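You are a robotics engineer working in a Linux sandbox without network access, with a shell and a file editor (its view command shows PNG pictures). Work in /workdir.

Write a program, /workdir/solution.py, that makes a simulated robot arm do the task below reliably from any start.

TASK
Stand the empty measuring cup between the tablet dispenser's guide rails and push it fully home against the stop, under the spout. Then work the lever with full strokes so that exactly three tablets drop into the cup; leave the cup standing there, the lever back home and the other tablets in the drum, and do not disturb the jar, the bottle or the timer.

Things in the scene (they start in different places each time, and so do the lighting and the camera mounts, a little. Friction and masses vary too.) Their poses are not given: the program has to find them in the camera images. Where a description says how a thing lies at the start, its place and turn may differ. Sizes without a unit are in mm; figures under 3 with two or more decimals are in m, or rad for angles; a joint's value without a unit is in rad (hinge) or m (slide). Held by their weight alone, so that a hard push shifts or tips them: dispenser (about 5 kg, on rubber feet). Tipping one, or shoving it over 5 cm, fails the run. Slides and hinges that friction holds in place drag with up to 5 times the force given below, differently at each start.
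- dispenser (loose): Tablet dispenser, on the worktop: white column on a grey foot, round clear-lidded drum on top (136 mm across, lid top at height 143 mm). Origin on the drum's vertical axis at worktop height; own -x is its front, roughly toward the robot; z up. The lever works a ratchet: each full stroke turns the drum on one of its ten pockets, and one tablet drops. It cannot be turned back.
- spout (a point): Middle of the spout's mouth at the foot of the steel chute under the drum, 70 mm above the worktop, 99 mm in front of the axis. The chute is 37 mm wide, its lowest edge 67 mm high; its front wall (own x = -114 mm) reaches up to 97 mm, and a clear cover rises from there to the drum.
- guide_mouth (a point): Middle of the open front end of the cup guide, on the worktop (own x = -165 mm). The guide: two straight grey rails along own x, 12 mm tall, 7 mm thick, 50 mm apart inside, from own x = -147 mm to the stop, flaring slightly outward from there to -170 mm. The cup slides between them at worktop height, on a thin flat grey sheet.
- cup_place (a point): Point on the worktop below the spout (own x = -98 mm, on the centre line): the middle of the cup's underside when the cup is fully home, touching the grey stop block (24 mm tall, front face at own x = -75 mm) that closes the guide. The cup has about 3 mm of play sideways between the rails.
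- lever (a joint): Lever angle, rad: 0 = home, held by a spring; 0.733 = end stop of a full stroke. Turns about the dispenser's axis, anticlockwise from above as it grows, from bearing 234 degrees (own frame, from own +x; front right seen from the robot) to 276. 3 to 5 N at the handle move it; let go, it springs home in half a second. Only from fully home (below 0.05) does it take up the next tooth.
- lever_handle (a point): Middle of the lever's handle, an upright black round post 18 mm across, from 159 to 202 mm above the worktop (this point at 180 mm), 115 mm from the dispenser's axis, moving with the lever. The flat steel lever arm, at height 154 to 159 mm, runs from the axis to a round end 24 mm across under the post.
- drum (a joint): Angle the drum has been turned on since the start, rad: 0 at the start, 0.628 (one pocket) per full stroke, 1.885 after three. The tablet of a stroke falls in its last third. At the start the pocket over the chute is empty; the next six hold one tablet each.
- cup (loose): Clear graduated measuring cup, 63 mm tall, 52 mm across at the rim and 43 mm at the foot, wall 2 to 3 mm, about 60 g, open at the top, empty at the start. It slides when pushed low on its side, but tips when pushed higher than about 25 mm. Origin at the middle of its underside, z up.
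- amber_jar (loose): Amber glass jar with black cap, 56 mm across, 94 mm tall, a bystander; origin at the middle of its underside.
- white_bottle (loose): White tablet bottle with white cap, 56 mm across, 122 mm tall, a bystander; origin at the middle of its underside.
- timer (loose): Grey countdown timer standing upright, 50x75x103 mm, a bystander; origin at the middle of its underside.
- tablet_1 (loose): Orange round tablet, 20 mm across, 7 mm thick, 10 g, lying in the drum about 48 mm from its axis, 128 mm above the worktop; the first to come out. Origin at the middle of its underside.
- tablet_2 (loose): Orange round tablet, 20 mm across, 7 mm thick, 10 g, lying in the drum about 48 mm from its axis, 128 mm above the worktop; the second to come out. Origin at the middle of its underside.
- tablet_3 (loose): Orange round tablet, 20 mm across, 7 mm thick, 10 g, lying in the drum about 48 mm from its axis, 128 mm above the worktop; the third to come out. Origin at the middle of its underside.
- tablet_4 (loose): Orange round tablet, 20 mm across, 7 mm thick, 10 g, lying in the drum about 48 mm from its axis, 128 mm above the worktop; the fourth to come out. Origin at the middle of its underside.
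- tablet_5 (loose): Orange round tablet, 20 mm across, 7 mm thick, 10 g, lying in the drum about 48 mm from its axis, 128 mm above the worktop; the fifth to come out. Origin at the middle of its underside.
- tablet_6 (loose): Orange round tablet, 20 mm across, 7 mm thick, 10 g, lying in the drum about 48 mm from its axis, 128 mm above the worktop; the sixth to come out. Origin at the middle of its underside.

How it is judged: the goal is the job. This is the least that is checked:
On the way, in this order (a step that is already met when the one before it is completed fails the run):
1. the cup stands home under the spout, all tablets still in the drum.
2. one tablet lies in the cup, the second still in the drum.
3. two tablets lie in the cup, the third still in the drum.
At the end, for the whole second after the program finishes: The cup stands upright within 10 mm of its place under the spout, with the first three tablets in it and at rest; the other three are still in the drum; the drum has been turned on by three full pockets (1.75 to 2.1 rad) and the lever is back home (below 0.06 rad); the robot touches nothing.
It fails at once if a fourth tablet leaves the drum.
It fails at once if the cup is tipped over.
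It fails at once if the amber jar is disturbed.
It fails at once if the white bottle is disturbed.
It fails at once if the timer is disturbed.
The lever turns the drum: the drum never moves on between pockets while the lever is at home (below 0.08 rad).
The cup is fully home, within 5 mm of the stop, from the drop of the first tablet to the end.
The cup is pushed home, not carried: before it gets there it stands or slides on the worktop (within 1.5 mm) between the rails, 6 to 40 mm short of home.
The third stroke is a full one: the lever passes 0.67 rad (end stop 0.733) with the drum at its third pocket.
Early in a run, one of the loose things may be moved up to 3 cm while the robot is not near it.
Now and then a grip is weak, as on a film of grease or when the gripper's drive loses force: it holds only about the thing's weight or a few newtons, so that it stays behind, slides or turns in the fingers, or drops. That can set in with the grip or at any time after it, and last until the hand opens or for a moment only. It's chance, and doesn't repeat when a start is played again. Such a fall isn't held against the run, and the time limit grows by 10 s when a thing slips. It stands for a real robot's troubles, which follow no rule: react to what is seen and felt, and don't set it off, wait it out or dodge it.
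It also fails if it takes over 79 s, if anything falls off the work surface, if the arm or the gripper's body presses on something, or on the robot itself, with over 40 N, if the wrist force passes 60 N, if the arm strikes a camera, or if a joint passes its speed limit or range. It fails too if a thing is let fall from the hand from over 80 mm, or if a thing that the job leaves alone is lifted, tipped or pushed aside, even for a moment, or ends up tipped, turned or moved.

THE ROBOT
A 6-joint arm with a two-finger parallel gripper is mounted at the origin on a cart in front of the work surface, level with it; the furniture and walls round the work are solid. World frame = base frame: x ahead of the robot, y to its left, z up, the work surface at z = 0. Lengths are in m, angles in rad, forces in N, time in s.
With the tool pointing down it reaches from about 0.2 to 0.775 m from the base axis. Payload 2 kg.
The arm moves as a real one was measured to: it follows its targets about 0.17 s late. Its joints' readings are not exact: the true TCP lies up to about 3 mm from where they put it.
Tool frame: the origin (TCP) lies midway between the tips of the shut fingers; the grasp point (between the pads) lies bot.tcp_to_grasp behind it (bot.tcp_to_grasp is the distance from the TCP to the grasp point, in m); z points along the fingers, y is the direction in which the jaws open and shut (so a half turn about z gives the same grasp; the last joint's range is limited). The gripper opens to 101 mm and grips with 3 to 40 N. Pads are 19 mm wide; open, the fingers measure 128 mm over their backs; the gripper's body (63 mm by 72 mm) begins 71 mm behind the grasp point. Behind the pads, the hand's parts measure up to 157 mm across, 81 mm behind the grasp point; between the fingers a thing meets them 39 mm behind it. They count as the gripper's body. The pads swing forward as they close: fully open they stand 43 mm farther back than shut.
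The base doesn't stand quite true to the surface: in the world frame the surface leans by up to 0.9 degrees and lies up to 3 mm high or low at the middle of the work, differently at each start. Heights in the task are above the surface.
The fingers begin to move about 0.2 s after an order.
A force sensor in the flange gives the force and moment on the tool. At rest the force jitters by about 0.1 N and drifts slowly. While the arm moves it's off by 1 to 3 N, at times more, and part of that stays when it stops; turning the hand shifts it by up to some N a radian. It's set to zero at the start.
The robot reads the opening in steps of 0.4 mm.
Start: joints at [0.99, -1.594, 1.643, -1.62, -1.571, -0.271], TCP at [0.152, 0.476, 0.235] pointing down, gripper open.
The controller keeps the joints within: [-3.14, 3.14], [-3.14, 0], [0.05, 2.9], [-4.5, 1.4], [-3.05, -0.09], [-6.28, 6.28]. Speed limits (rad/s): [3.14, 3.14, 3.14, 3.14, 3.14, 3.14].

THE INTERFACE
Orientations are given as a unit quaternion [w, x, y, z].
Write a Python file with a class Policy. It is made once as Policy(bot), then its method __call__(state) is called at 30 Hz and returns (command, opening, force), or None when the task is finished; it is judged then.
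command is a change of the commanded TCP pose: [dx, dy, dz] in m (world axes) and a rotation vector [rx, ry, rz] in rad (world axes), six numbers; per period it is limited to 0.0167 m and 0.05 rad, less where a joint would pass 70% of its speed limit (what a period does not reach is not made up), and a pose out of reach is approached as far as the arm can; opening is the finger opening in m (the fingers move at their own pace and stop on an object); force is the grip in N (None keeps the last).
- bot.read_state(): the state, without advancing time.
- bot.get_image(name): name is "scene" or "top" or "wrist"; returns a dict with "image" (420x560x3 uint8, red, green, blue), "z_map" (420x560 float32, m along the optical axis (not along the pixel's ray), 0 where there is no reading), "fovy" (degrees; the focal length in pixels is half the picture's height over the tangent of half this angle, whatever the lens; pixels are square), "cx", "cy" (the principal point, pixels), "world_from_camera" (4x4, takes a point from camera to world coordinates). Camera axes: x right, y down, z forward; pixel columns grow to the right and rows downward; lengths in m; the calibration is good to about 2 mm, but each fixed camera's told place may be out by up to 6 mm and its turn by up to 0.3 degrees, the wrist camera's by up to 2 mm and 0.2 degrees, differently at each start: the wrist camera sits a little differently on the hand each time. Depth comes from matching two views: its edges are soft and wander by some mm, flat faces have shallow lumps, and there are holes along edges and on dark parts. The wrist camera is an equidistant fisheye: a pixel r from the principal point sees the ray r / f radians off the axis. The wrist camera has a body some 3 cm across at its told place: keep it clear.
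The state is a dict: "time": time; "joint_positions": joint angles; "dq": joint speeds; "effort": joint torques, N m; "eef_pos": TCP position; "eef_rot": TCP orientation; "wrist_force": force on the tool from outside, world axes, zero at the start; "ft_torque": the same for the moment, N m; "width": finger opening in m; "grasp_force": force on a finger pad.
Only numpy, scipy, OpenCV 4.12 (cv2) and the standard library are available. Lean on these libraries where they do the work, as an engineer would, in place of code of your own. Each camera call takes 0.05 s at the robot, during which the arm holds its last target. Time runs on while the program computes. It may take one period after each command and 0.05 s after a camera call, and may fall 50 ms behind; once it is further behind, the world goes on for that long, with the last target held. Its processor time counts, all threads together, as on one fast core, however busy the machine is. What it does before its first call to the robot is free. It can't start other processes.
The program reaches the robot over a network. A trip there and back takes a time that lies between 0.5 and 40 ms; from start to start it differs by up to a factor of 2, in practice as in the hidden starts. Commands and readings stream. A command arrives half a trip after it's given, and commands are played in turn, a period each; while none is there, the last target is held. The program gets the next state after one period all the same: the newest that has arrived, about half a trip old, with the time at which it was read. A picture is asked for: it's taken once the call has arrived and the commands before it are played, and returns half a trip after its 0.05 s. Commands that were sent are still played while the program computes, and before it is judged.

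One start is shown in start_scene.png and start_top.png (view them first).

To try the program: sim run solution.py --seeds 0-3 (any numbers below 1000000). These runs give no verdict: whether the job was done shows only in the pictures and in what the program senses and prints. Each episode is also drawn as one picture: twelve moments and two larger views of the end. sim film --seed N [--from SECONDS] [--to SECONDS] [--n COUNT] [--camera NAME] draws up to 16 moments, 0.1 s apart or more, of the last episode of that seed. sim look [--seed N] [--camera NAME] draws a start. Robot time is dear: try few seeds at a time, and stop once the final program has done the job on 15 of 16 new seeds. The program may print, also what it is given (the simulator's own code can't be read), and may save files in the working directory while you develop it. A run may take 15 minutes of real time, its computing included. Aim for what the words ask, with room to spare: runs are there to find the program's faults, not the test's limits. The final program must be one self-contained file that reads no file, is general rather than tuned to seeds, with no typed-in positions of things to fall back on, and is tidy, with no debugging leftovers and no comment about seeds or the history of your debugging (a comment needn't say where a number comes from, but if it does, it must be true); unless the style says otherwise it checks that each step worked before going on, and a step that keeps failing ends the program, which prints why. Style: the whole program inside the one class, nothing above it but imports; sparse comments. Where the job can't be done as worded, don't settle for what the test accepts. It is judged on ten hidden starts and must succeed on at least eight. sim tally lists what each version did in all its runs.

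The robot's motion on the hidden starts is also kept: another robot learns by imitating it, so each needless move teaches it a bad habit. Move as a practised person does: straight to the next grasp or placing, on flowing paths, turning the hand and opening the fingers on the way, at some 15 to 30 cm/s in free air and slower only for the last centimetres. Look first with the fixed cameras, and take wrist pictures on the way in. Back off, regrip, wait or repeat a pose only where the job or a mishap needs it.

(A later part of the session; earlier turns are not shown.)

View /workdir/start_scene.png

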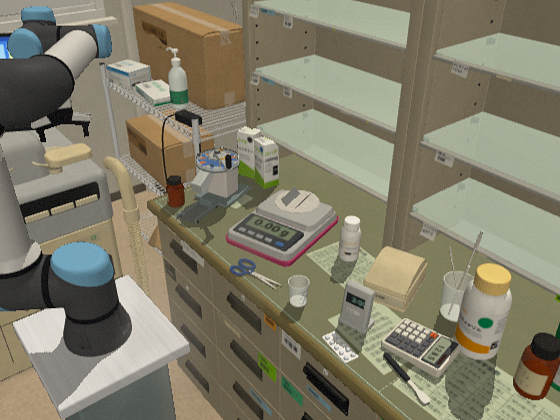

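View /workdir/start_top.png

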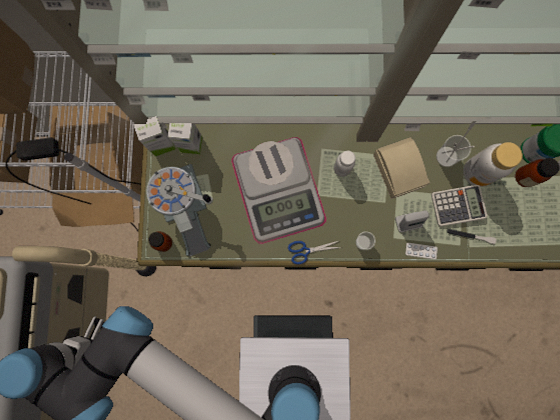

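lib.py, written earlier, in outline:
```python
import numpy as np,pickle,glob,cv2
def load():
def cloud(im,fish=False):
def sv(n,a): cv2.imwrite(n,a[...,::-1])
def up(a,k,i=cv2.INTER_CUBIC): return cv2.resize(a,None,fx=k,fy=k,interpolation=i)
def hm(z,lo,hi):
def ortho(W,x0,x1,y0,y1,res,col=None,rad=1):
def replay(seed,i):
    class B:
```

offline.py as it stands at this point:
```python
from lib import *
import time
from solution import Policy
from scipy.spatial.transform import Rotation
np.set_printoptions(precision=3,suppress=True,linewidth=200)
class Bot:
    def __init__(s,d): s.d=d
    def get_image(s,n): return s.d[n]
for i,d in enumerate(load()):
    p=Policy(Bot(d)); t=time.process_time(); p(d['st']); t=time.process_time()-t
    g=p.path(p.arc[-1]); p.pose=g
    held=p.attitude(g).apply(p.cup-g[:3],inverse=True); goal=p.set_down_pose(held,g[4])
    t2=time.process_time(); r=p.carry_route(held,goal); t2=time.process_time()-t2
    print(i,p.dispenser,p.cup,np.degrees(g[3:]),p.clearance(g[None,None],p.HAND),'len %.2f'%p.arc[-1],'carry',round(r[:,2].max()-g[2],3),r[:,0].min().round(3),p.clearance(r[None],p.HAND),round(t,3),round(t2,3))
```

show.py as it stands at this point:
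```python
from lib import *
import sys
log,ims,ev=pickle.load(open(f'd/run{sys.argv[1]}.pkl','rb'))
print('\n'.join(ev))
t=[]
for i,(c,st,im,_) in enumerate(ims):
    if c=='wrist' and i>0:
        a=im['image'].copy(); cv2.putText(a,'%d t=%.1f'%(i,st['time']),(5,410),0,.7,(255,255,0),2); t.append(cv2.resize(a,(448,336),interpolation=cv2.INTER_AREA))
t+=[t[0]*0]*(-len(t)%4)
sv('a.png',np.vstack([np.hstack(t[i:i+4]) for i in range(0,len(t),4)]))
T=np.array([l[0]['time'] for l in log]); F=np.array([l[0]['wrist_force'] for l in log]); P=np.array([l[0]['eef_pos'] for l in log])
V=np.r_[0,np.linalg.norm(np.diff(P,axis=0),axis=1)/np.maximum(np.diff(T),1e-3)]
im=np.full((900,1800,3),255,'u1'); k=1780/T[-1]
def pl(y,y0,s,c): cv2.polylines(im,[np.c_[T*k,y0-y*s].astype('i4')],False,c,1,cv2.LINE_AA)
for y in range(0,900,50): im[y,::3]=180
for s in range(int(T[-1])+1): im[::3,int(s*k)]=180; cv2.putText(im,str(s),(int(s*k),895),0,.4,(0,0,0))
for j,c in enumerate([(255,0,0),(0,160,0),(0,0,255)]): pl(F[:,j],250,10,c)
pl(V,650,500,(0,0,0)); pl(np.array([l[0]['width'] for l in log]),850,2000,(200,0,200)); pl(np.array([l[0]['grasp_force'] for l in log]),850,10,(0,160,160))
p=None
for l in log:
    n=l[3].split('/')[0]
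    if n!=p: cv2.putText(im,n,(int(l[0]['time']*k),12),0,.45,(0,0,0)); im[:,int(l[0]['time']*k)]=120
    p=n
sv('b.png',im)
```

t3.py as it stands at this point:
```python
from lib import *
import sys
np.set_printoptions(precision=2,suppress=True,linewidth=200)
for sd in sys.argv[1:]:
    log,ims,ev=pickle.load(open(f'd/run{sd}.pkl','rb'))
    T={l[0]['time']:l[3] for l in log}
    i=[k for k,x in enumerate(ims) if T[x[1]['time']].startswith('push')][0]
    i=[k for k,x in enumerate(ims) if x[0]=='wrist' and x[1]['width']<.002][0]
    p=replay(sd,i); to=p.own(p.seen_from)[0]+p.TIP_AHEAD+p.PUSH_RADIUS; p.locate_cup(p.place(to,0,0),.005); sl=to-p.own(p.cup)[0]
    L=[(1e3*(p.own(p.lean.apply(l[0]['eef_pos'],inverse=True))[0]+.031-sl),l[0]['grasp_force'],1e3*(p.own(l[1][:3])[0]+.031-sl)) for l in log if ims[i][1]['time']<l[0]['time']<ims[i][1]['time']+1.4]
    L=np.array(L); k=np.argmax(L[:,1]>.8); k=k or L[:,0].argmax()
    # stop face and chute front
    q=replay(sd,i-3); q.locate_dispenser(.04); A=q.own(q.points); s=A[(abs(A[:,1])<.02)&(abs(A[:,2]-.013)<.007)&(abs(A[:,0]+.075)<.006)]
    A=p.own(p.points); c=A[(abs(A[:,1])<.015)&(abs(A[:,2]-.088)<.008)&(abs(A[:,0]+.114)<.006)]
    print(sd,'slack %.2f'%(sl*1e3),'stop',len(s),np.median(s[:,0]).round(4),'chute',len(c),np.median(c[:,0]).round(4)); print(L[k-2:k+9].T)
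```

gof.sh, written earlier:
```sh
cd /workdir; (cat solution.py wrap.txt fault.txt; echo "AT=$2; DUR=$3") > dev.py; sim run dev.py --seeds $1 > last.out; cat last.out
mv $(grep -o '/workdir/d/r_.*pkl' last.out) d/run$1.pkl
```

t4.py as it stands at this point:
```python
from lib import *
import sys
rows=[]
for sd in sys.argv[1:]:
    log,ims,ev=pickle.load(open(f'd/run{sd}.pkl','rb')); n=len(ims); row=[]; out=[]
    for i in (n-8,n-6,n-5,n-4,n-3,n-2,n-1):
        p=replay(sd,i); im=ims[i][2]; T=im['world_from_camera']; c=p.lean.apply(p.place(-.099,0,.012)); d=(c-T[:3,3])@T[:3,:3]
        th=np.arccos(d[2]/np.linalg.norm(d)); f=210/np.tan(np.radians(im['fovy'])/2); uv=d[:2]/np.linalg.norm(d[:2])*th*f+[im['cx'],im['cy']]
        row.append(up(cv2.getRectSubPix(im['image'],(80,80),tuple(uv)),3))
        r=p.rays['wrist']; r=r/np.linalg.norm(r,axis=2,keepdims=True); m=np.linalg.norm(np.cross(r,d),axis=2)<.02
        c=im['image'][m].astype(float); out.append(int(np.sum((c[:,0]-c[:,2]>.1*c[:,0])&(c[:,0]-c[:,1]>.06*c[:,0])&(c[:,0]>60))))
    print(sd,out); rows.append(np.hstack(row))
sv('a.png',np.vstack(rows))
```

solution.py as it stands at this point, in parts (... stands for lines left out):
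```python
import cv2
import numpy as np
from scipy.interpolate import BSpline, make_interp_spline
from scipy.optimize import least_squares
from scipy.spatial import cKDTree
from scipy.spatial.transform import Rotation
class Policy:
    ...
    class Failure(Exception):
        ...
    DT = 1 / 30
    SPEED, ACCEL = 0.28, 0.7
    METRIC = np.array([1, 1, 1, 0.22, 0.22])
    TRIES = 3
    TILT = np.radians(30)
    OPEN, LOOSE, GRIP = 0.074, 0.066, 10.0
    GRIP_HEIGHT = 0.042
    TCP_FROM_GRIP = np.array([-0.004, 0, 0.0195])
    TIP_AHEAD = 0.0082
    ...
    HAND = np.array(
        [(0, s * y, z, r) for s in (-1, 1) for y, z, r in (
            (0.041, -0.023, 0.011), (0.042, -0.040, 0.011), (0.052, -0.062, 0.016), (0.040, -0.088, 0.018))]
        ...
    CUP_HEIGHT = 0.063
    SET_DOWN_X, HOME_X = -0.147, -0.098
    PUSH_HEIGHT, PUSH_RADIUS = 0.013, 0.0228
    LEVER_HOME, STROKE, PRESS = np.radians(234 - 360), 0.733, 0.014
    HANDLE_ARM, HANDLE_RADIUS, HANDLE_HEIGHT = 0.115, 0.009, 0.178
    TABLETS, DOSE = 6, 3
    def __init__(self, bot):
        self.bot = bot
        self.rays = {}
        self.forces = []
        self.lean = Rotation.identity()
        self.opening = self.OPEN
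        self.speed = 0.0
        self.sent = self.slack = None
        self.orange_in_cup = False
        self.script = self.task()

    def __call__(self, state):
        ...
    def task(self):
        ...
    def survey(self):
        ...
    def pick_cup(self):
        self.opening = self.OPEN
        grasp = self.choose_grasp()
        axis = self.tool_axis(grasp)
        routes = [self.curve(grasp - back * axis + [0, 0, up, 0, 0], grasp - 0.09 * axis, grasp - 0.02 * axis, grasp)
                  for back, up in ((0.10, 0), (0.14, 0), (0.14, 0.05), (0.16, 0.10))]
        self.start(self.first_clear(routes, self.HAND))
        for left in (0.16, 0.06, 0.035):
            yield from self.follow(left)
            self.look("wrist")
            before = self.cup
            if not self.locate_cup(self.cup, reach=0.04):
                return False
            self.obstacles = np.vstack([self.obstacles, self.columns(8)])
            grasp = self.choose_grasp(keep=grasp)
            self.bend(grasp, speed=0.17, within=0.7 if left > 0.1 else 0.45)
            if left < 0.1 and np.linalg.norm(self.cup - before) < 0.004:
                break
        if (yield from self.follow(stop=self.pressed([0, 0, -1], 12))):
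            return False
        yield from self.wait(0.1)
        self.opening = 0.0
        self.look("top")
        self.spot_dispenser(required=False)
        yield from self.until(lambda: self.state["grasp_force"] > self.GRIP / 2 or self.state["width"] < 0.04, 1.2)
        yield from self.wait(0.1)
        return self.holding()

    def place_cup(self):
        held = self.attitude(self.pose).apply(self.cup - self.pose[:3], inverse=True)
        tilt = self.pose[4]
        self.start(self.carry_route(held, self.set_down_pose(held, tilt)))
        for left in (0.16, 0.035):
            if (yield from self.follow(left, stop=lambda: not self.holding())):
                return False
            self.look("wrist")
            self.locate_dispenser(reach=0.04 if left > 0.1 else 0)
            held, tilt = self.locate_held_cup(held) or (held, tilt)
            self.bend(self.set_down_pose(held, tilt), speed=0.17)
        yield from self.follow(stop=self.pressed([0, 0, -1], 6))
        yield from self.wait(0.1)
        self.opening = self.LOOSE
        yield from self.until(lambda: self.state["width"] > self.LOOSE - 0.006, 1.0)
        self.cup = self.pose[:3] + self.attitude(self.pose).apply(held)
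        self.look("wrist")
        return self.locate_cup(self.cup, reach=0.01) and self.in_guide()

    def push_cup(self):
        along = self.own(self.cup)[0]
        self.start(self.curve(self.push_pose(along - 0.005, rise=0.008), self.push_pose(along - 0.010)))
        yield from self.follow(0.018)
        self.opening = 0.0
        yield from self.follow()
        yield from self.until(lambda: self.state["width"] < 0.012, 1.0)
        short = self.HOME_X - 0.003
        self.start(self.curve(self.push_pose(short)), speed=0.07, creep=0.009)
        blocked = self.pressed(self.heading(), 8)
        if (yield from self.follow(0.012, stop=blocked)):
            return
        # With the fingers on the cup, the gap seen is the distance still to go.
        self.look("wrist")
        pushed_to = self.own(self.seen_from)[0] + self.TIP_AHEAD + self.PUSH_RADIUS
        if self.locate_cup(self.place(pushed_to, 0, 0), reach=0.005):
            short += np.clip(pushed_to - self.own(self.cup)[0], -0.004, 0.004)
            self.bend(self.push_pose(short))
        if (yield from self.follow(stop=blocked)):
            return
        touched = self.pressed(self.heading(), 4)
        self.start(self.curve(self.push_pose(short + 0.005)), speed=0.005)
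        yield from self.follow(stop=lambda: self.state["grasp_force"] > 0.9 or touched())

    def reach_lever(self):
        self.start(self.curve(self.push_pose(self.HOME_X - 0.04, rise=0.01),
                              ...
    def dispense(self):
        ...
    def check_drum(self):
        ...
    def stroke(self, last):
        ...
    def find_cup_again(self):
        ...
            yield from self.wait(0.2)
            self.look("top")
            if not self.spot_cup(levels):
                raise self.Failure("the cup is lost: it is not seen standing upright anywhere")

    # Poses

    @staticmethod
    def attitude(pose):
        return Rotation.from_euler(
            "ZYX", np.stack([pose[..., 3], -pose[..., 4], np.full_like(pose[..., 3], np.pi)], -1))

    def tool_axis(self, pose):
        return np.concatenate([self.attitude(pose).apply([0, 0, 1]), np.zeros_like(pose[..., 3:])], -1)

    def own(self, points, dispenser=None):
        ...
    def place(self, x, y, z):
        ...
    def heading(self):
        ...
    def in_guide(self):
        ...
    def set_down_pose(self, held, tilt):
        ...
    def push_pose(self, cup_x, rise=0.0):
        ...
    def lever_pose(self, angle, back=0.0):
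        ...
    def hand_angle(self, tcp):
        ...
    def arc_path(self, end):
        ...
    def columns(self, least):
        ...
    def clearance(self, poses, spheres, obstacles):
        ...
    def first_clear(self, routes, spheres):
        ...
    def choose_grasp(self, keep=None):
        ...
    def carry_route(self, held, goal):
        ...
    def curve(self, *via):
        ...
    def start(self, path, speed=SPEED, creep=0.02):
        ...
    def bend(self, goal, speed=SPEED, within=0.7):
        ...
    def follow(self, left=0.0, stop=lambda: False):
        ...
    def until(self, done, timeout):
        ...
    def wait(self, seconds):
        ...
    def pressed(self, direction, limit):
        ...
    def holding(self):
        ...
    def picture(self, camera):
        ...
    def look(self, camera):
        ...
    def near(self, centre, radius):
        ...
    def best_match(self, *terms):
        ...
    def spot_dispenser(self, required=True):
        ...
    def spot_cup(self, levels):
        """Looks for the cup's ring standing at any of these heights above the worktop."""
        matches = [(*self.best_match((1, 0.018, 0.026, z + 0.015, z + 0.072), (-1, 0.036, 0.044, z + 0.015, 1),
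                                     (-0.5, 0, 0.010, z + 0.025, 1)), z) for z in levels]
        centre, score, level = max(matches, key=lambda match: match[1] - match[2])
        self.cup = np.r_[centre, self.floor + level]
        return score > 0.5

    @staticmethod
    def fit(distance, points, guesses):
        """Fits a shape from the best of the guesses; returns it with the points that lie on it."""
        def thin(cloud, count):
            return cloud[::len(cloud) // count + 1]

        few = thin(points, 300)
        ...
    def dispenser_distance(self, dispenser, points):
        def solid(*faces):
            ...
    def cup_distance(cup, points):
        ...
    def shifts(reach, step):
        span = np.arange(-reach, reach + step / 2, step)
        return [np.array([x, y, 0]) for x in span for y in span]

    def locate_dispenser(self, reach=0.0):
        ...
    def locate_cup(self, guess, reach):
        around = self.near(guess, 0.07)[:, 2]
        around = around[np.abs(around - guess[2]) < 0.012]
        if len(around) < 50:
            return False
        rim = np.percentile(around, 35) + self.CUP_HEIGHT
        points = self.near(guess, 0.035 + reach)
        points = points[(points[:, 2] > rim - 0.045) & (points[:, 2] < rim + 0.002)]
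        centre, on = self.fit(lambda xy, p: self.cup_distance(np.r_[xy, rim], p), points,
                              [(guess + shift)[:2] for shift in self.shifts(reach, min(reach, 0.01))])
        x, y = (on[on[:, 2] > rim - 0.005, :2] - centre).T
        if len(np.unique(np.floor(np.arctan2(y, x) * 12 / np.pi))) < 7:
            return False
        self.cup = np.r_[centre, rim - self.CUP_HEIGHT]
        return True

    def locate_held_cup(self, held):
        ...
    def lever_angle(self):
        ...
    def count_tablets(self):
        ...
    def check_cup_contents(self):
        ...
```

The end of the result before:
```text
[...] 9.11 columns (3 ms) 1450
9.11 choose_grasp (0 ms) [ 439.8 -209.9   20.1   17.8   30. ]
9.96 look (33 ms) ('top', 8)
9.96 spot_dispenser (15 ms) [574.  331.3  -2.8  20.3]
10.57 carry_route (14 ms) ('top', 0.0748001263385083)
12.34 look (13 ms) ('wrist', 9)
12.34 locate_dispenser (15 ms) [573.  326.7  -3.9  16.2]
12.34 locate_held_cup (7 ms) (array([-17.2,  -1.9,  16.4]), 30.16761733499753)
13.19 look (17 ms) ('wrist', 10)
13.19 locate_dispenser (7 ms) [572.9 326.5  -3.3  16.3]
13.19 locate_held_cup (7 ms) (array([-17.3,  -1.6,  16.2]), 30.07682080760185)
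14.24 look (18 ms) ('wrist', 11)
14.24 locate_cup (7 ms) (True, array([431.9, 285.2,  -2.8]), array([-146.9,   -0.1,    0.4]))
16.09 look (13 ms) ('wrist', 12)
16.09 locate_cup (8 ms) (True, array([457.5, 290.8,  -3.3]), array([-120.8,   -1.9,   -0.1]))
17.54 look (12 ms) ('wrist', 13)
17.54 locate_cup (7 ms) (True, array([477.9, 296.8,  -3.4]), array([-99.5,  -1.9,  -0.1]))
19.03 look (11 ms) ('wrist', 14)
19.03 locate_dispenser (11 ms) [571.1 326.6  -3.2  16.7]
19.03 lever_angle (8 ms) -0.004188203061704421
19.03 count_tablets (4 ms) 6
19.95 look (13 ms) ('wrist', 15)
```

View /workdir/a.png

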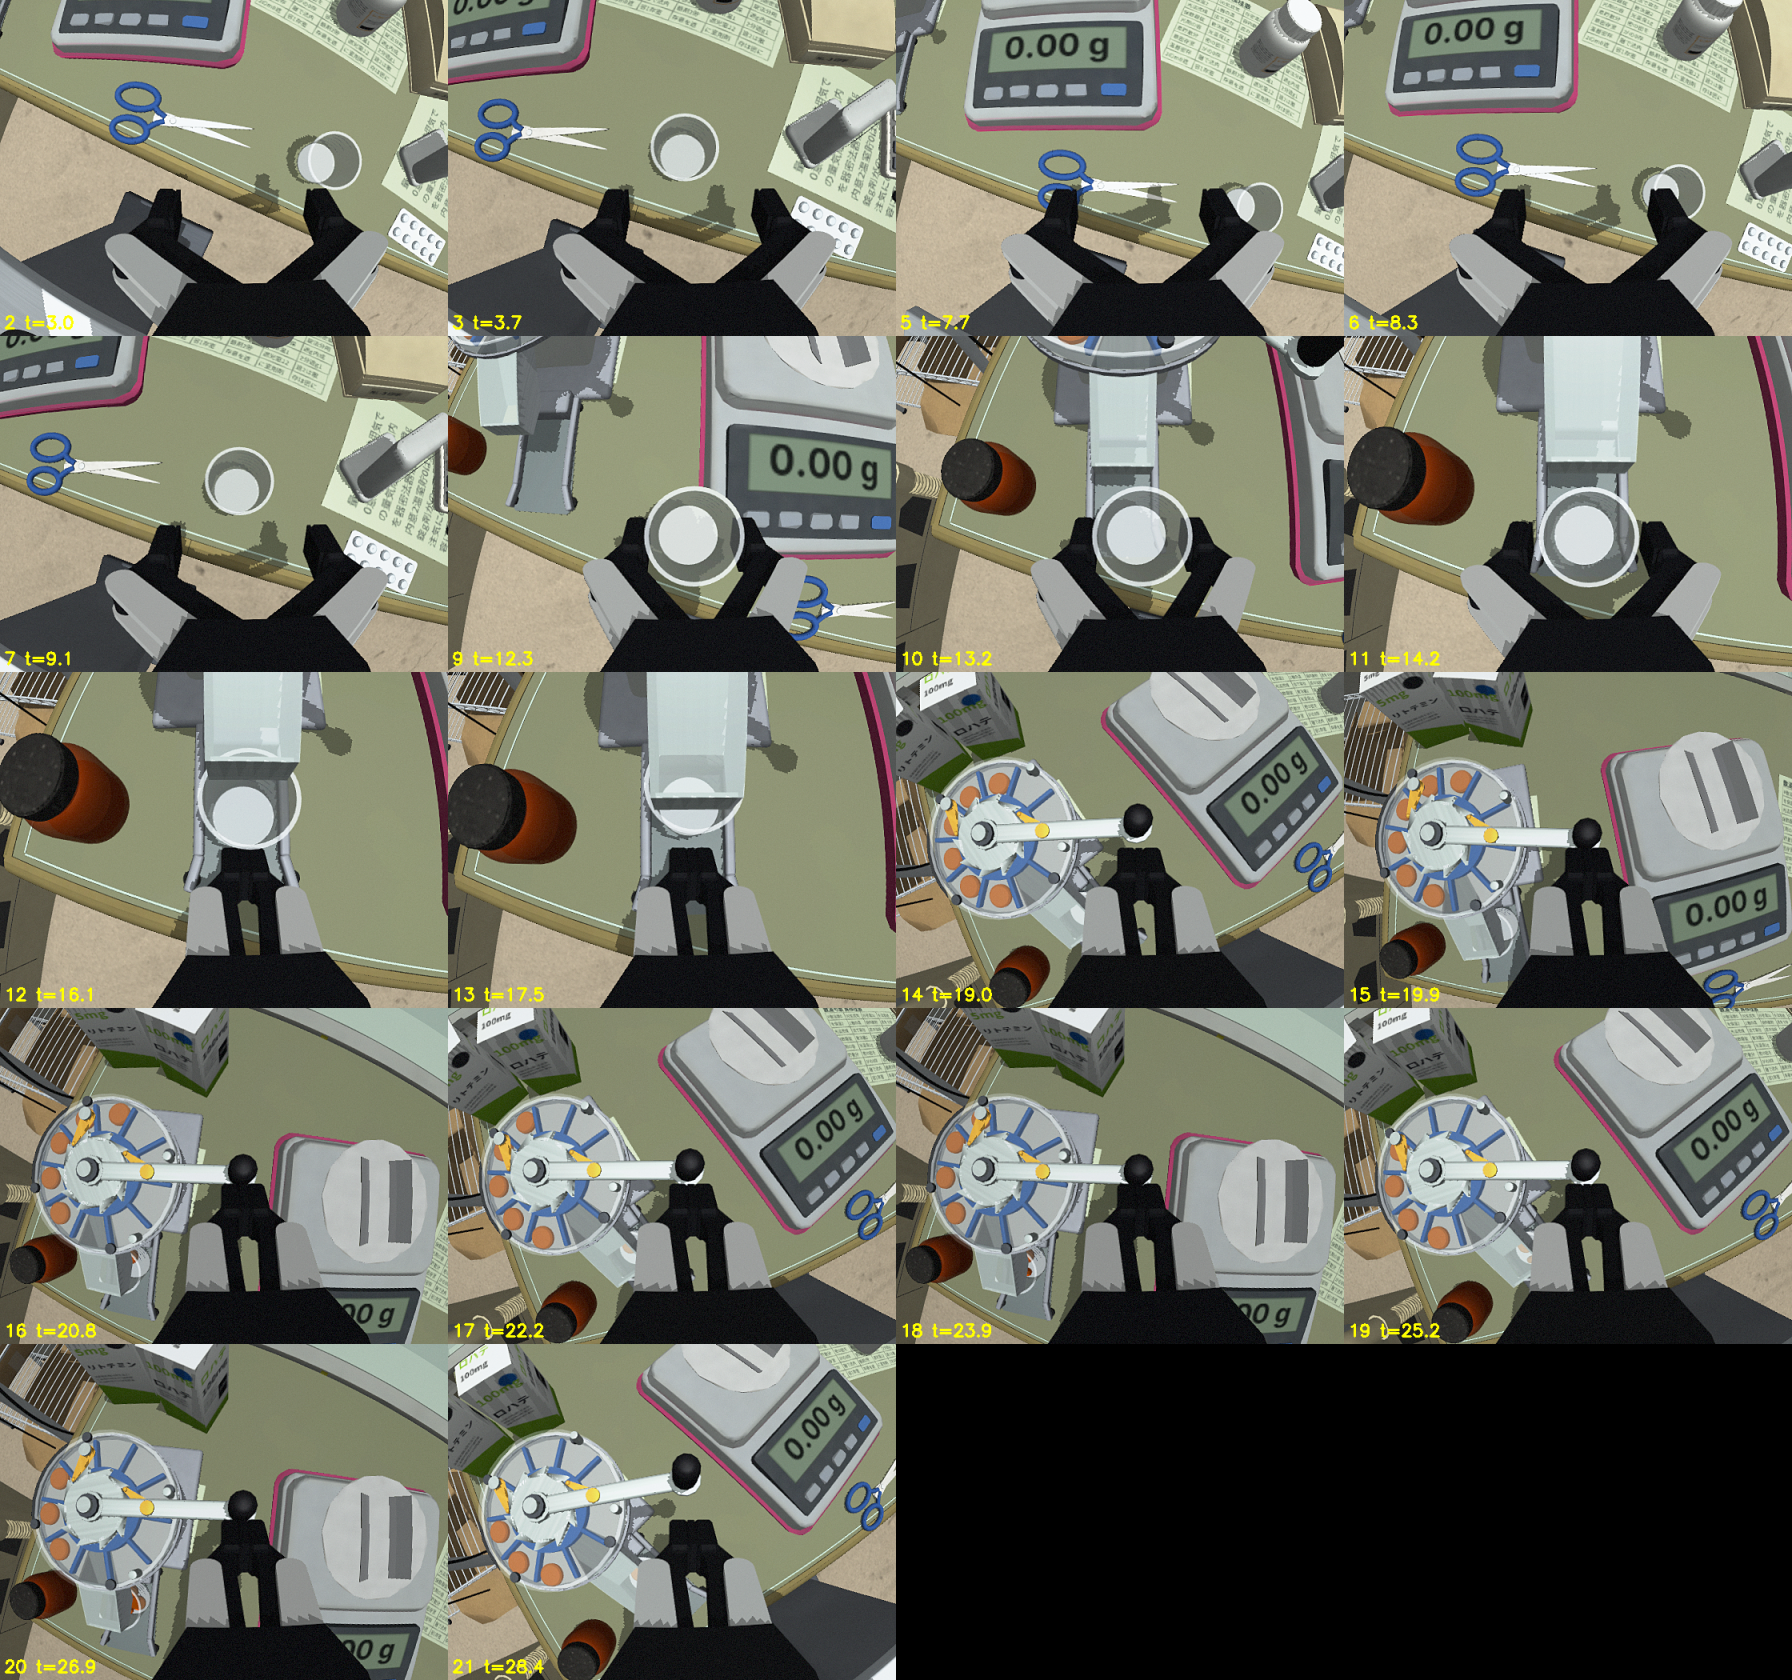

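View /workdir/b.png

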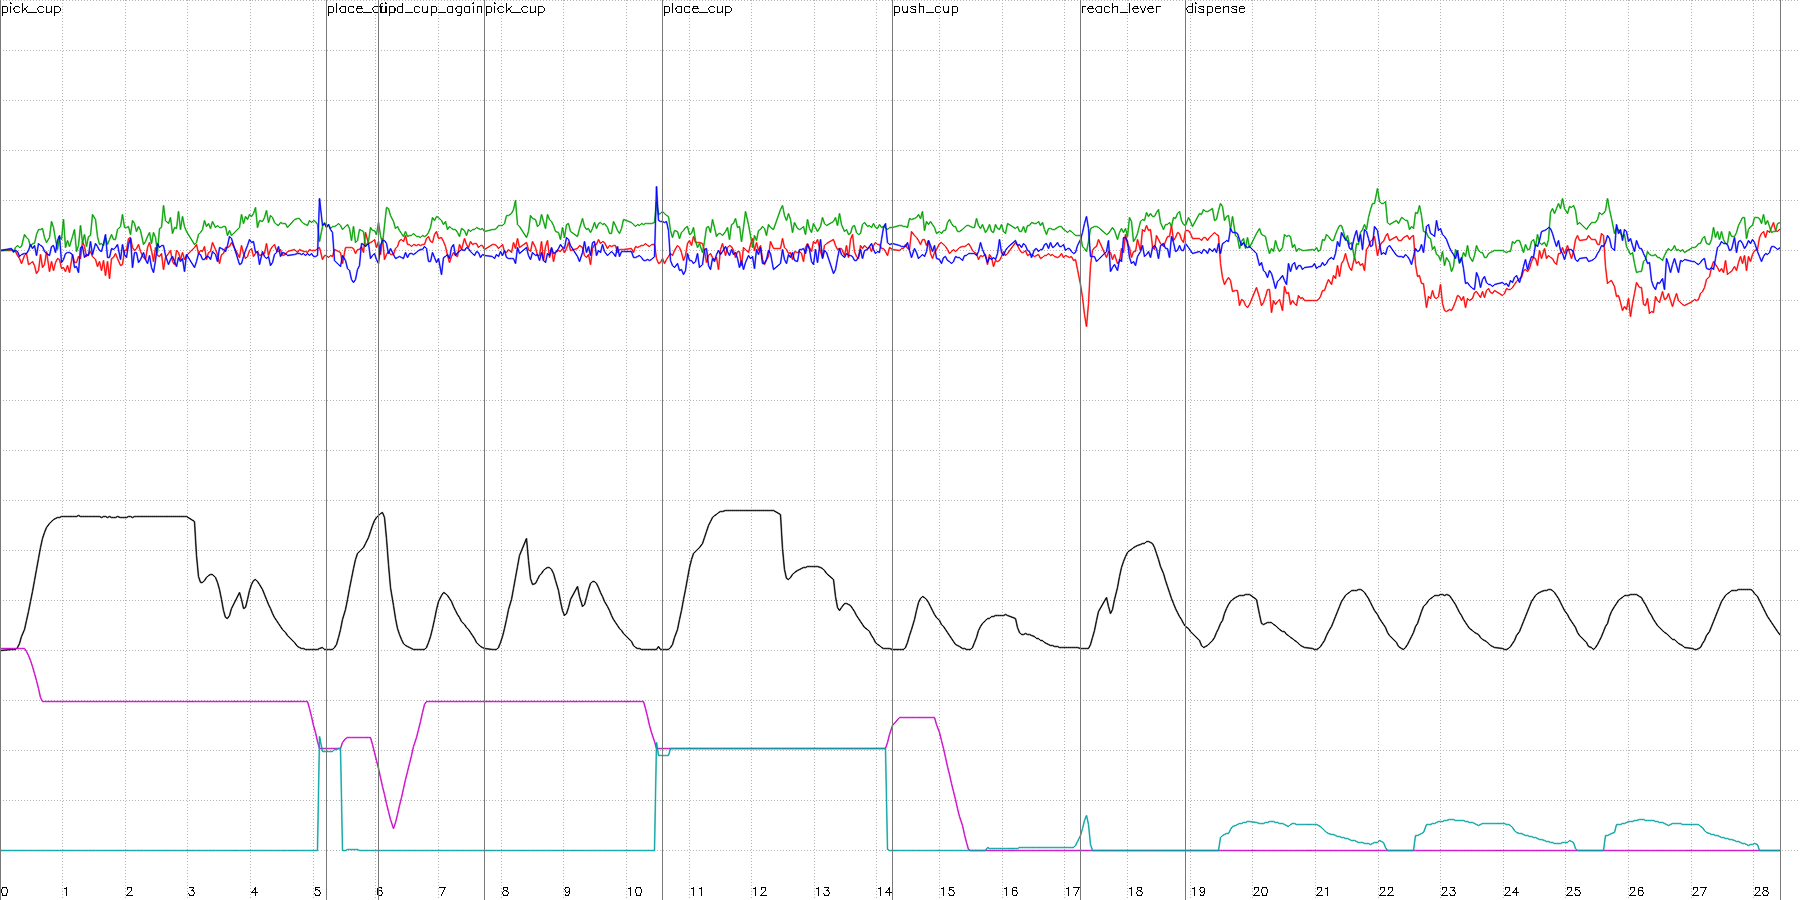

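```bash
cd /workdir; cat > offline.py <<'E'
from lib import *
import time
from solution import Policy
np.set_printoptions(precision=0,suppress=True,linewidth=200)
class Bot:
    def __init__(s,d): s.d=d
    def get_image(s,n): return s.d[n]
for i,d in enumerate(load()):
    p=Policy(Bot(d)); p(d['st'])
    g=p.path(p.arc[-1]); ap=p.path(np.linspace(0,p.arc[-1],200)); ga=p.clearance(ap[None],p.HAND,p.obstacles)[0]; p.pose=g
    held=p.attitude(g).apply(p.cup-g[:3],inverse=True); goal=p.set_down_pose(held,g[4])
    r=p.carry_route(held,goal)
    L=p.own(p.points); j=L[(L[:,1]>.05)&(L[:,1]<.22)&(L[:,0]<0)&(L[:,0]>-.25)&(abs(L[:,2]-.09)<.008)&(np.hypot(L[:,0],L[:,1])>.09)]
    o=p.obstacles[p.own(p.obstacles)[:,1]>.05]; o=o[np.linalg.norm(p.own(o)[:,:2],axis=1)>.09]
    from scipy.spatial import cKDTree
    C=goal[:3]+p.attitude(goal).apply(p.HAND[:,:3]); gj=(cKDTree(o).query(C)[0]-p.HAND[:,3]).min()
    print(i,'jar',np.median(j,0)*1e3,'gap %.0f'%(gj*1e3),'grasp',np.degrees(g[3:]),'approach gap %.0f len %.2f'%(ga*1e3,p.arc[-1]),'carry %.0f gap %.0f'%((r[:,2].max()-g[2])*1e3,1e3*p.clearance(r[None],p.HAND,p.obstacles)[0]))
E
python3 offline.py; bash gof.sh 13 1.0 0.5; python3 show.py 13 | cut -c1-150 | head -40
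```

View /workdir/a.png

```text
0 jar [-51. 132.  92.] gap 101 grasp [23. 30.] approach gap 25 len 0.91 carry 75 gap 21
1 jar [-93. 119.  91.] gap 62 grasp [23. 30.] approach gap 25 len 0.83 carry 75 gap 17
2 jar [-103.  137.   92.] gap 68 grasp [17. 15.] approach gap 22 len 0.90 carry 90 gap 22
3 jar [-56. 154.  93.] gap 118 grasp [25. 30.] approach gap 25 len 0.93 carry 75 gap 17
4 jar [-61. 117.  93.] gap 87 grasp [-7. 30.] approach gap 21 len 0.88 carry 75 gap 18
5 jar [-124.  125.   92.] gap 50 grasp [-25.  30.] approach gap 25 len 0.98 carry 90 gap 19
6 jar [-78. 124.  93.] gap 80 grasp [12. 30.] approach gap 25 len 0.89 carry 75 gap 25
7 jar [-82. 134.  94.] gap 83 grasp [11. 30.] approach gap 25 len 0.90 carry 75 gap 21
8 jar [-91. 105.  92.] gap 54 grasp [16. 30.] approach gap 24 len 0.91 carry 75 gap 23
9 jar [-102.  118.   90.] gap 60 grasp [16. 30.] approach gap 25 len 0.94 carry 75 gap 19
10 jar [-125.  106.   92.] gap 34 grasp [15. 30.] approach gap 25 len 0.95 carry 75 gap 17
11 jar [-113.  119.   92.] gap 53 grasp [16. 30.] approach gap 25 len 0.89 carry 75 gap 21
12 jar [-110.  106.   92.] gap 44 grasp [18. 30.] approach gap 25 len 0.89 carry 75 gap 19
13 jar [-48. 160.  91.] gap 120 grasp [20. 30.] approach gap 25 len 0.95 carry 75 gap 20
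14 jar [-67. 164.  91.] gap 118 grasp [24. 30.] approach gap 25 len 0.93 carry 90 gap 16
15 jar [-106.  108.   91.] gap 44 grasp [14. 30.] approach gap 23 len 0.94 carry 75 gap 20
seed 13: ran (11.96 s, 0.05 s of it while the program computed)
  peaks (forces smoothed over 0.04 s; joint_speed as a share of its limit): {'wrist_N': 4.38, 'joint_speed': 0.52}
  printed:
    Stopped at 10.5 s: the cup is lost: it is not seen standing upright anywhere
    LOG /workdir/d/r_1799218896348622053.pkl
seed 13 drawn, picture: /workdir/pics/film_33_13.png
1 run
0.00 look (42 ms) ('top', 1)
0.00 spot_dispenser (7 ms) [567.8 289.3   6.1  20.1]
0.00 spot_cup (11 ms) True
0.00 columns (4 ms) 19833
0.00 choose_grasp (0 ms) [ 477.7 -272.5   29.2   20.1   30. ]
0.00 first_clear (0 ms) ('top', 0.20436548986457903)
3.17 look (11 ms) ('wrist', 2)
3.17 locate_cup (11 ms) (True, array([ 458.4, -303.3,    2.8]), array([-306.8, -518.7,   -3.2]))
3.17 columns (4 ms) 1491
3.17 choose_grasp (0 ms) [ 464.3 -301.1   25.9   20.1   30. ]
4.02 look (13 ms) ('wrist', 3)
4.02 locate_cup (8 ms) (True, array([ 459.7, -302.6,    3.3]), array([-305.3, -518.5,   -2.7]))
4.02 columns (4 ms) 1401
4.02 choose_grasp (0 ms) [ 465.6 -300.5   26.4   20.1   30. ]
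4.86 look (31 ms) ('top', 4)
4.86 spot_dispenser (11 ms) [570.  288.5   6.1  19.4]
5.47 carry_route (19 ms) ('top', 0.0722593585420917)
9.04 look (19 ms) ('wrist', 5)
9.04 spot_cup (55 ms) True
9.04 locate_cup (8 ms) (False, array([597. , 117.3,  51.1]), array([ -31.2, -170.4,   45. ]))
10.52 look (43 ms) ('top', 6)
10.52 spot_cup (123 ms) False
```

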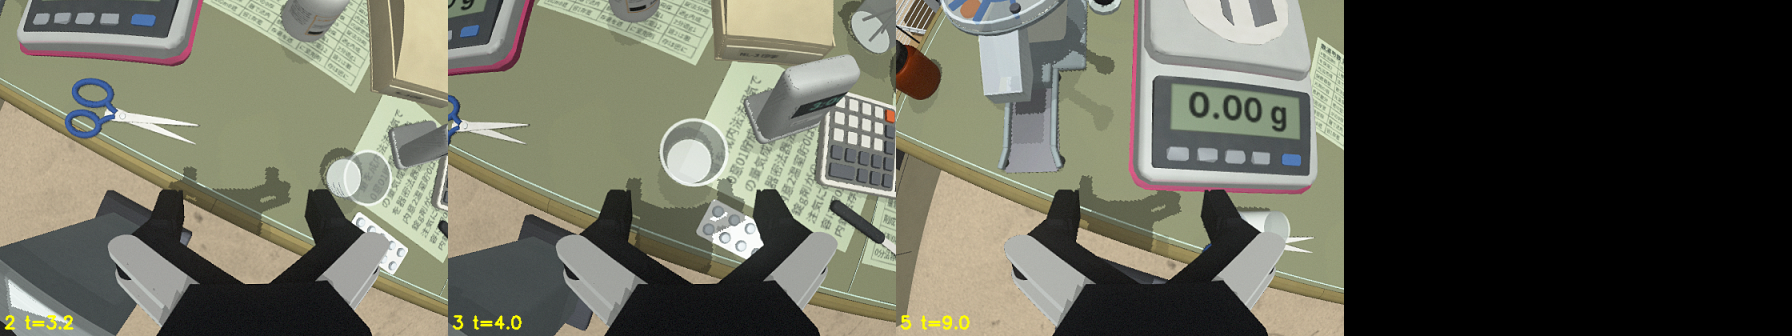

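```bash
cd /workdir; cat > t7.py <<'E'
from lib import *
import sys,solution
np.set_printoptions(precision=1,suppress=True,linewidth=200)
for sd in sys.argv[1:]:
    log,ims,ev=pickle.load(open(f'd/run{sd}.pkl','rb')); out=[]
    top=[i for i,x in enumerate(ims) if x[0]=='top']
    for i in (2,3):
        p=replay(sd,i); p.locate_cup(p.cup,.04); c=p.cup.copy(); bad=miss=0
        for a in np.arange(16)*np.pi/8:
            ok=p.locate_cup(c+[.04*np.cos(a),.04*np.sin(a),.006*np.sin(3*a)],.04)
            miss+=not ok; bad+=ok and np.linalg.norm(p.cup-c)>.002
        out.append(('cup',int(miss),int(bad)))
    p=replay(sd,top[-1]+1); p.locate_dispenser(.04); d=p.dispenser.copy(); e=[]
    for a in np.arange(12)*np.pi/6:
        p.dispenser=d+[.038*np.cos(a),.038*np.sin(a),.007*np.sin(2*a),.1*np.cos(3*a)]
        try: p.locate_dispenser(.04); e.append(np.abs(p.own(p.place(-.147,0,0),d)-[-.147,0,0]).max()*1e3)
        except p.Failure: e.append(99)
    print(sd,out,np.array(e))
E
python3 t7.py 0 1 2 3 4 5 6 7 8 9 10 11 12
```

```text
0 [('cup', 0, 1), ('cup', 0, 1)] [0.3 0.1 0.1 0.3 4.2 0.2 0.3 0.1 0.1 0.2 1.9 0.4]
1 [('cup', 0, 3), ('cup', 0, 0)] [0.2 0.3 0.3 0.2 1.1 0.1 0.1 0.3 0.3 0.1 0.1 0.1]
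2 [('cup', 0, 12), ('cup', 0, 1)] [0.2 0.1 0.1 0.1 0.8 0.3 0.1 0.2 0.1 0.1 0.2 0.3]
3 [('cup', 0, 2), ('cup', 0, 1)] [0.1 0.2 0.4 0.  0.4 0.3 0.1 0.3 0.4 0.1 0.3 0.4]
4 [('cup', 0, 8), ('cup', 0, 5)] [0.  0.3 0.4 0.1 0.7 0.3 0.1 0.2 0.3 0.1 0.4 0.1]
5 [('cup', 0, 4), ('cup', 0, 6)] [0.  0.3 0.3 0.1 0.9 0.1 0.1 0.4 0.3 0.1 0.1 0.1]
6 [('cup', 0, 4), ('cup', 0, 1)] [0.1 0.  0.  0.1 1.1 0.2 0.  0.3 0.1 0.2 0.1 0.1]
7 [('cup', 0, 6), ('cup', 0, 2)] [0.2 0.3 0.3 0.2 4.6 0.3 0.3 0.2 0.2 0.2 0.2 0.3]
8 [('cup', 0, 7), ('cup', 0, 10)] [0.2 0.2 0.2 0.2 1.  0.3 0.2 0.2 0.2 0.2 0.3 0.2]
9 [('cup', 0, 3), ('cup', 0, 0)] [0.1 0.2 0.3 0.1 1.1 0.1 0.1 0.3 0.2 0.1 0.1 0.1]
10 [('cup', 0, 9), ('cup', 0, 1)] [0.1 0.2 0.1 0.1 1.1 0.2 0.  0.2 0.3 0.1 0.1 0.1]
11 [('cup', 3, 8), ('cup', 5, 5)] [0.2 0.2 0.1 0.1 0.9 0.2 0.1 0.2 0.1 0.  0.1 0.1]
12 [('cup', 0, 8), ('cup', 0, 0)] [0.1 0.3 0.2 0.1 1.  0.4 0.1 0.3 0.3 0.1 0.1 0.6]
```

```bash
cd /workdir; cat > t8.py <<'E'
from lib import *
import sys,solution
np.set_printoptions(precision=1,suppress=True,linewidth=250)
for sd,i in ((2,2),(8,3),(11,2),(11,3),(10,2)):
    p=replay(sd,i); p.locate_cup(p.cup,.04); c=p.cup.copy(); o=[]
    for a in np.arange(16)*np.pi/8:
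        ok=p.locate_cup(c+[.04*np.cos(a),.04*np.sin(a),.006*np.sin(3*a)],.04); o.append((p.cup-c)*1e3 if ok else [99]*3)
    print(sd,i);print(np.array(o).T)
E
python3 t8.py
```

```text
2 2
[[ 2.   1.5  2.   0.8  2.   0.8  2.   2.   1.9  2.   1.7  2.   0.   2.   0.8  2.4]
 [-0.5  1.9 -0.5  1.7 -0.5  1.7 -0.5 -0.5 -0.6 -0.5  1.9 -0.5 -0.  -0.6  1.7  1.7]
 [-0.2 -0.2 -0.3 -0.3 -0.3 -0.2 -0.1 -0.   0.   0.1  0.2  0.3  0.3  0.2  0.  -0.1]]
8 3
[[ 0.   1.9  1.9  0.9 -0.   1.9  2.  -0.   1.9 -0.   2.   2.   0.   2.   1.9  1.9]
 [-0.  -1.4 -1.4  0.  -0.  -1.3 -1.4 -0.  -0.7 -0.  -1.4 -1.4 -0.  -1.3 -1.4 -1.4]
 [-0.2 -0.3 -0.2 -0.2 -0.1 -0.1  0.   0.1  0.1  0.2  0.2  0.2  0.2  0.1 -0.1 -0.1]]
11 2
[[-0.3  2.   1.6 99.  99.  99.   1.7  1.6 -0.3  0.1  1.7  1.6 -0.   1.6  1.7  1.7]
 [-0.5 -0.1 -1.9 99.  99.  99.  -1.8 -1.9 -0.5  0.1 -1.8 -1.9  0.  -1.9 -1.8 -1.8]
 [-0.1 -0.1 -0.2 99.  99.  99.  -0.2 -0.1 -0.1 -0.1 -0.1  0.   0.1  0.1 -0.  -0.1]]
11 3
[[-0.  99.   2.2 99.  99.  99.  99.   0.   0.   2.2  2.2  2.2 -0.  -0.   2.2 -0. ]
 [-0.1 99.   0.4 99.  99.  99.  99.   0.  -0.   0.2  0.5  0.4 -0.1 -0.5  0.5 -0. ]
 [ 0.1 99.   0.  99.  99.  99.  99.  -0.  -0.   0.   0.1  0.2  0.2  0.2  0.2  0.1]]
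10 2
[[-0.1  0.8 -0.7  0.8 -0.1  0.8  0.8 -1.2 -0.  -0.1 -0.   0.8 -0.  -1.2  0.8 -0. ]
 [-0.  -2.4 -2.4 -2.4 -0.  -2.4 -2.4 -2.1  0.  -0.  -0.  -2.4  0.  -2.1 -2.4 -0. ]
 [-0.3 -0.3 -0.3 -0.3 -0.2 -0.1  0.   0.1  0.2  0.3  0.4  0.5  0.5  0.3  0.  -0.1]]
```

```bash
cd /workdir; python3 - <<'E'
s=open('solution.py').read()
def rep(a,b,n=1):
    global s
    assert s.count(a)>=1,a
    s=s.replace(a,b)
def block(a,b,t):
    global s
    i=s.index(a); j=s.index(b,i); s=s[:i]+t+s[j:]
block('    @staticmethod\n    def cup_distance','    @staticmethod\n    def shifts','''    def cup_distance(self, cup, points):
        """A cup is given by the middle of its rim and, if it leans, its slopes in x and y."""
        axis = np.r_[cup[3:], 1] if len(cup) > 3 else np.array([0, 0, 1.0])
        axis = axis / np.linalg.norm(axis)
        height = (points - cup[:3]) @ axis
        outward = points - cup[:3] - height[:, None] * axis
        radius = np.linalg.norm(outward, axis=1) + 1e-9
        # Below the rim, the camera sees whichever face of the wall is turned to it.
        facing = np.sum((outward / radius[:, None] - 0.0714 * axis) * (self.eye - points), axis=1)
        face = 0.0012 * np.tanh(facing / 0.005) * np.clip(-height / 0.004, 0, 1)
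        wall = radius - 0.0248 - 0.0714 * height - face
        wall = np.copysign(np.hypot(wall, height - np.clip(height, -0.06, 0)), wall)
        bottom = np.hypot(np.maximum(radius - 0.019, 0), height + 0.06)
        return np.where(np.abs(wall) < bottom, wall, bottom)

''')
block('        centre, on = self.fit(lambda xy','        x, y = (on[on','''        centres = (guess + self.shifts(reach, 0.005))[:, :2]
        radii = cdist(centres, points[::len(points) // 500 + 1, :2])
        score = np.sum(1 * (np.abs(radii - 0.0235) < 0.004) - 2 * (radii < 0.016) - (np.abs(radii - 0.034) < 0.003), 1)
        centre, on = self.fit(lambda xy, p: self.cup_distance(np.r_[xy, rim], p), points, [centres[score.argmax()]])
''')
rep('from scipy.spatial import cKDTree\n','from scipy.spatial import cKDTree\nfrom scipy.spatial.distance import cdist\n')
rep('return [np.array([x, y, 0]) for x in span for y in span]','return np.array([(x, y, 0) for x in span for y in span])')
rep('''            if not self.locate_cup(self.cup, reach=0.04):
                return False
''','''            if not self.locate_cup(self.cup, reach=0.04):
                if left > 0.1:
                    continue
                return False
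''')
block('        self.opening = 0.0\n        self.look("top")','    def place_cup','''        self.opening = 0.0
        self.look("top")
        self.spot_dispenser(required=False)
        return (yield from self.grip())

    def grip(self):
        def firm():
            return self.state["grasp_force"] > self.GRIP / 2

        for _ in range(self.TRIES):
            self.opening = 0.0
            yield from self.until(lambda: firm() or self.state["width"] < 0.04, 1.0)
            yield from self.wait(0.1)
            if firm() or not self.holding():
                return self.holding()
            yield from self.release()
        return False

    def release(self, opening=LOOSE):
        self.opening = opening
        yield from self.until(lambda: self.state["width"] > self.LOOSE - 0.005, 1.0)

''')
rep('''        self.opening = self.LOOSE
        yield from self.until(lambda: self.state["width"] > self.LOOSE - 0.006, 1.0)
''','''        yield from self.release()
''')
rep('''        self.opening = self.OPEN
        yield from self.until(lambda: self.state["width"] > self.LOOSE - 0.006, 1.0)
''','''        yield from self.release(self.OPEN)
''')
open('solution.py','w').write(s)
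E
python3 t7.py 0 1 2 3 4 5 6 7 8 9 10 11 12 | cut -c1-40; python3 t3.py 0 1 2 3 4 5 | grep -A1 slack | cut -c1-60
cat > t9.py <<'E'
from lib import *
import sys
np.set_printoptions(precision=1,suppress=True,linewidth=250)
for sd in sys.argv[1:]:
    log,ims,ev=pickle.load(open(f'd/run{sd}.pkl','rb')); k=[i for i,x in enumerate(ims) if x[0]=='top'][-1]; o=[]
    for i in (k+1,k+2):
        p=replay(sd,i); h,t=p.locate_held_cup(np.array([-.017,0,.0169]) if sd!='2' else np.array([-.007,0,.021])); o+=[h*1e3,np.degrees(t).round(1)]
    for i,x,r in ((k+3,-.147,.01),(k+5,-.103,.02)):
        p=replay(sd,i); o+=[p.locate_cup(p.place(x,0,0),r),p.own(p.cup)*1e3]
    print(sd,*o)
E
python3 t9.py 0 1 2 3 4 5 6 7 8 9 10 11 12
```

```text
0 [('cup', 0, 0), ('cup', 0, 0)] [0.3 0.
1 [('cup', 0, 0), ('cup', 0, 0)] [0.2 0.
2 [('cup', 0, 0), ('cup', 0, 0)] [0.2 0.
3 [('cup', 0, 0), ('cup', 0, 0)] [0.1 0.
4 [('cup', 0, 0), ('cup', 0, 0)] [0.  0.
5 [('cup', 0, 0), ('cup', 0, 0)] [0.  0.
6 [('cup', 0, 0), ('cup', 0, 0)] [0.1 0.
7 [('cup', 0, 0), ('cup', 0, 0)] [0.2 0.
8 [('cup', 0, 0), ('cup', 0, 0)] [0.2 0.
9 [('cup', 0, 0), ('cup', 0, 0)] [0.1 0.
10 [('cup', 0, 0), ('cup', 0, 0)] [0.1 0
11 [('cup', 0, 0), ('cup', 0, 0)] [0.2 0
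12 [('cup', 0, 0), ('cup', 0, 0)] [0.1 0
0 slack 0.16 stop 45 -0.0769 chute 336 -0.1146
[[ -99.49  -99.01  -98.58  -98.32  -98.17  -98.11  -98.23  -
--
1 slack -0.05 stop 51 -0.0773 chute 363 -0.1144
[[ -99.55  -98.9   -98.35  -98.    -97.76  -97.62  -97.51  -
--
2 slack 0.44 stop 15 -0.0766 chute 344 -0.1146
[[ -99.67  -98.99  -98.43  -98.06  -97.82  -97.66  -97.53  -
--
3 slack -0.67 stop 34 -0.0764 chute 334 -0.1143
[[ -99.26  -98.62  -98.14  -97.83  -97.6   -97.46  -97.35  -
--
4 slack -1.33 stop 45 -0.0768 chute 353 -0.1146
[[ -99.21  -98.58  -98.09  -97.8   -97.58  -97.44  -97.34  -
--
5 slack -2.46 stop 40 -0.0766 chute 336 -0.1148
[[-100.39  -99.7   -99.13  -98.78  -98.5   -98.29  -98.15  -
0 [-17.1   0.5  16.8] 30.3 [-17.2   0.8  16.6] 30.4 True [-148.7   -0.5    0.5] True [-99.6   0.6  -0. ]
1 [-17.2   0.7  16.4] 31.5 [-17.1   0.6  16.5] 31.2 True [-148.    -0.4    0.4] True [-99.7  -1.8  -0.1]
2 [-7.5  1.4 19. ] 21.0 [-7.6  1.3 18.9] 21.1 True [-148.2   -1.7    0.1] True [-99.7  -1.8  -0.5]
3 [-16.5   0.7  16.8] 29.8 [-16.4   0.8  16.6] 29.9 True [-146.6   -1.6    0.1] True [-99.4  -1.   -0.2]
4 [-14.8   0.6  16.9] 30.7 [-14.8   0.4  16.9] 30.8 True [-144.9    0.6   -0. ] True [-99.6   3.3  -0.4]
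5 [-17.2   0.3  16.1] 30.6 [-17.3   0.6  16.1] 30.7 True [-148.5   -0.4    0.2] True [-100.1   -0.4   -0.3]
6 [-17.    0.8  16.3] 31.0 [-16.9   0.8  16.4] 30.8 True [-148.4   -0.3    0.5] True [-99.5  -0.5   0. ]
7 [-17.2   0.6  16.4] 30.1 [-17.2   0.6  16.5] 30.0 True [-147.2    1.3    0.7] True [-100.    -0.9    0. ]
8 [-15.5   1.7  17.2] 30.9 [-15.6   1.5  17.2] 31.0 True [-145.2    0.6    0.1] True [-99.8   0.4  -0.3]
9 [-16.9   1.   15.9] 31.0 [-16.9   1.1  15.9] 30.9 True [-148.5   -0.1   -0.1] True [-99.7  -1.3  -0.5]
10 [-13.8  -0.8  15.7] 35.5 [-13.8  -0.7  15.6] 35.6 True [-146.5   -1.7    0. ] True [-100.    -2.3   -0.4]
11 [-15.6   1.8  17.4] 30.1 [-15.6   1.5  17.3] 30.3 True [-147.2   -1.8    0.2] True [-99.4  -2.2  -0.1]
12 [-17.    0.8  16.5] 30.2 [-16.8   0.8  16.6] 30.0 True [-146.5   -1.8    0.4] True [-99.7  -1.6  -0.1]
```

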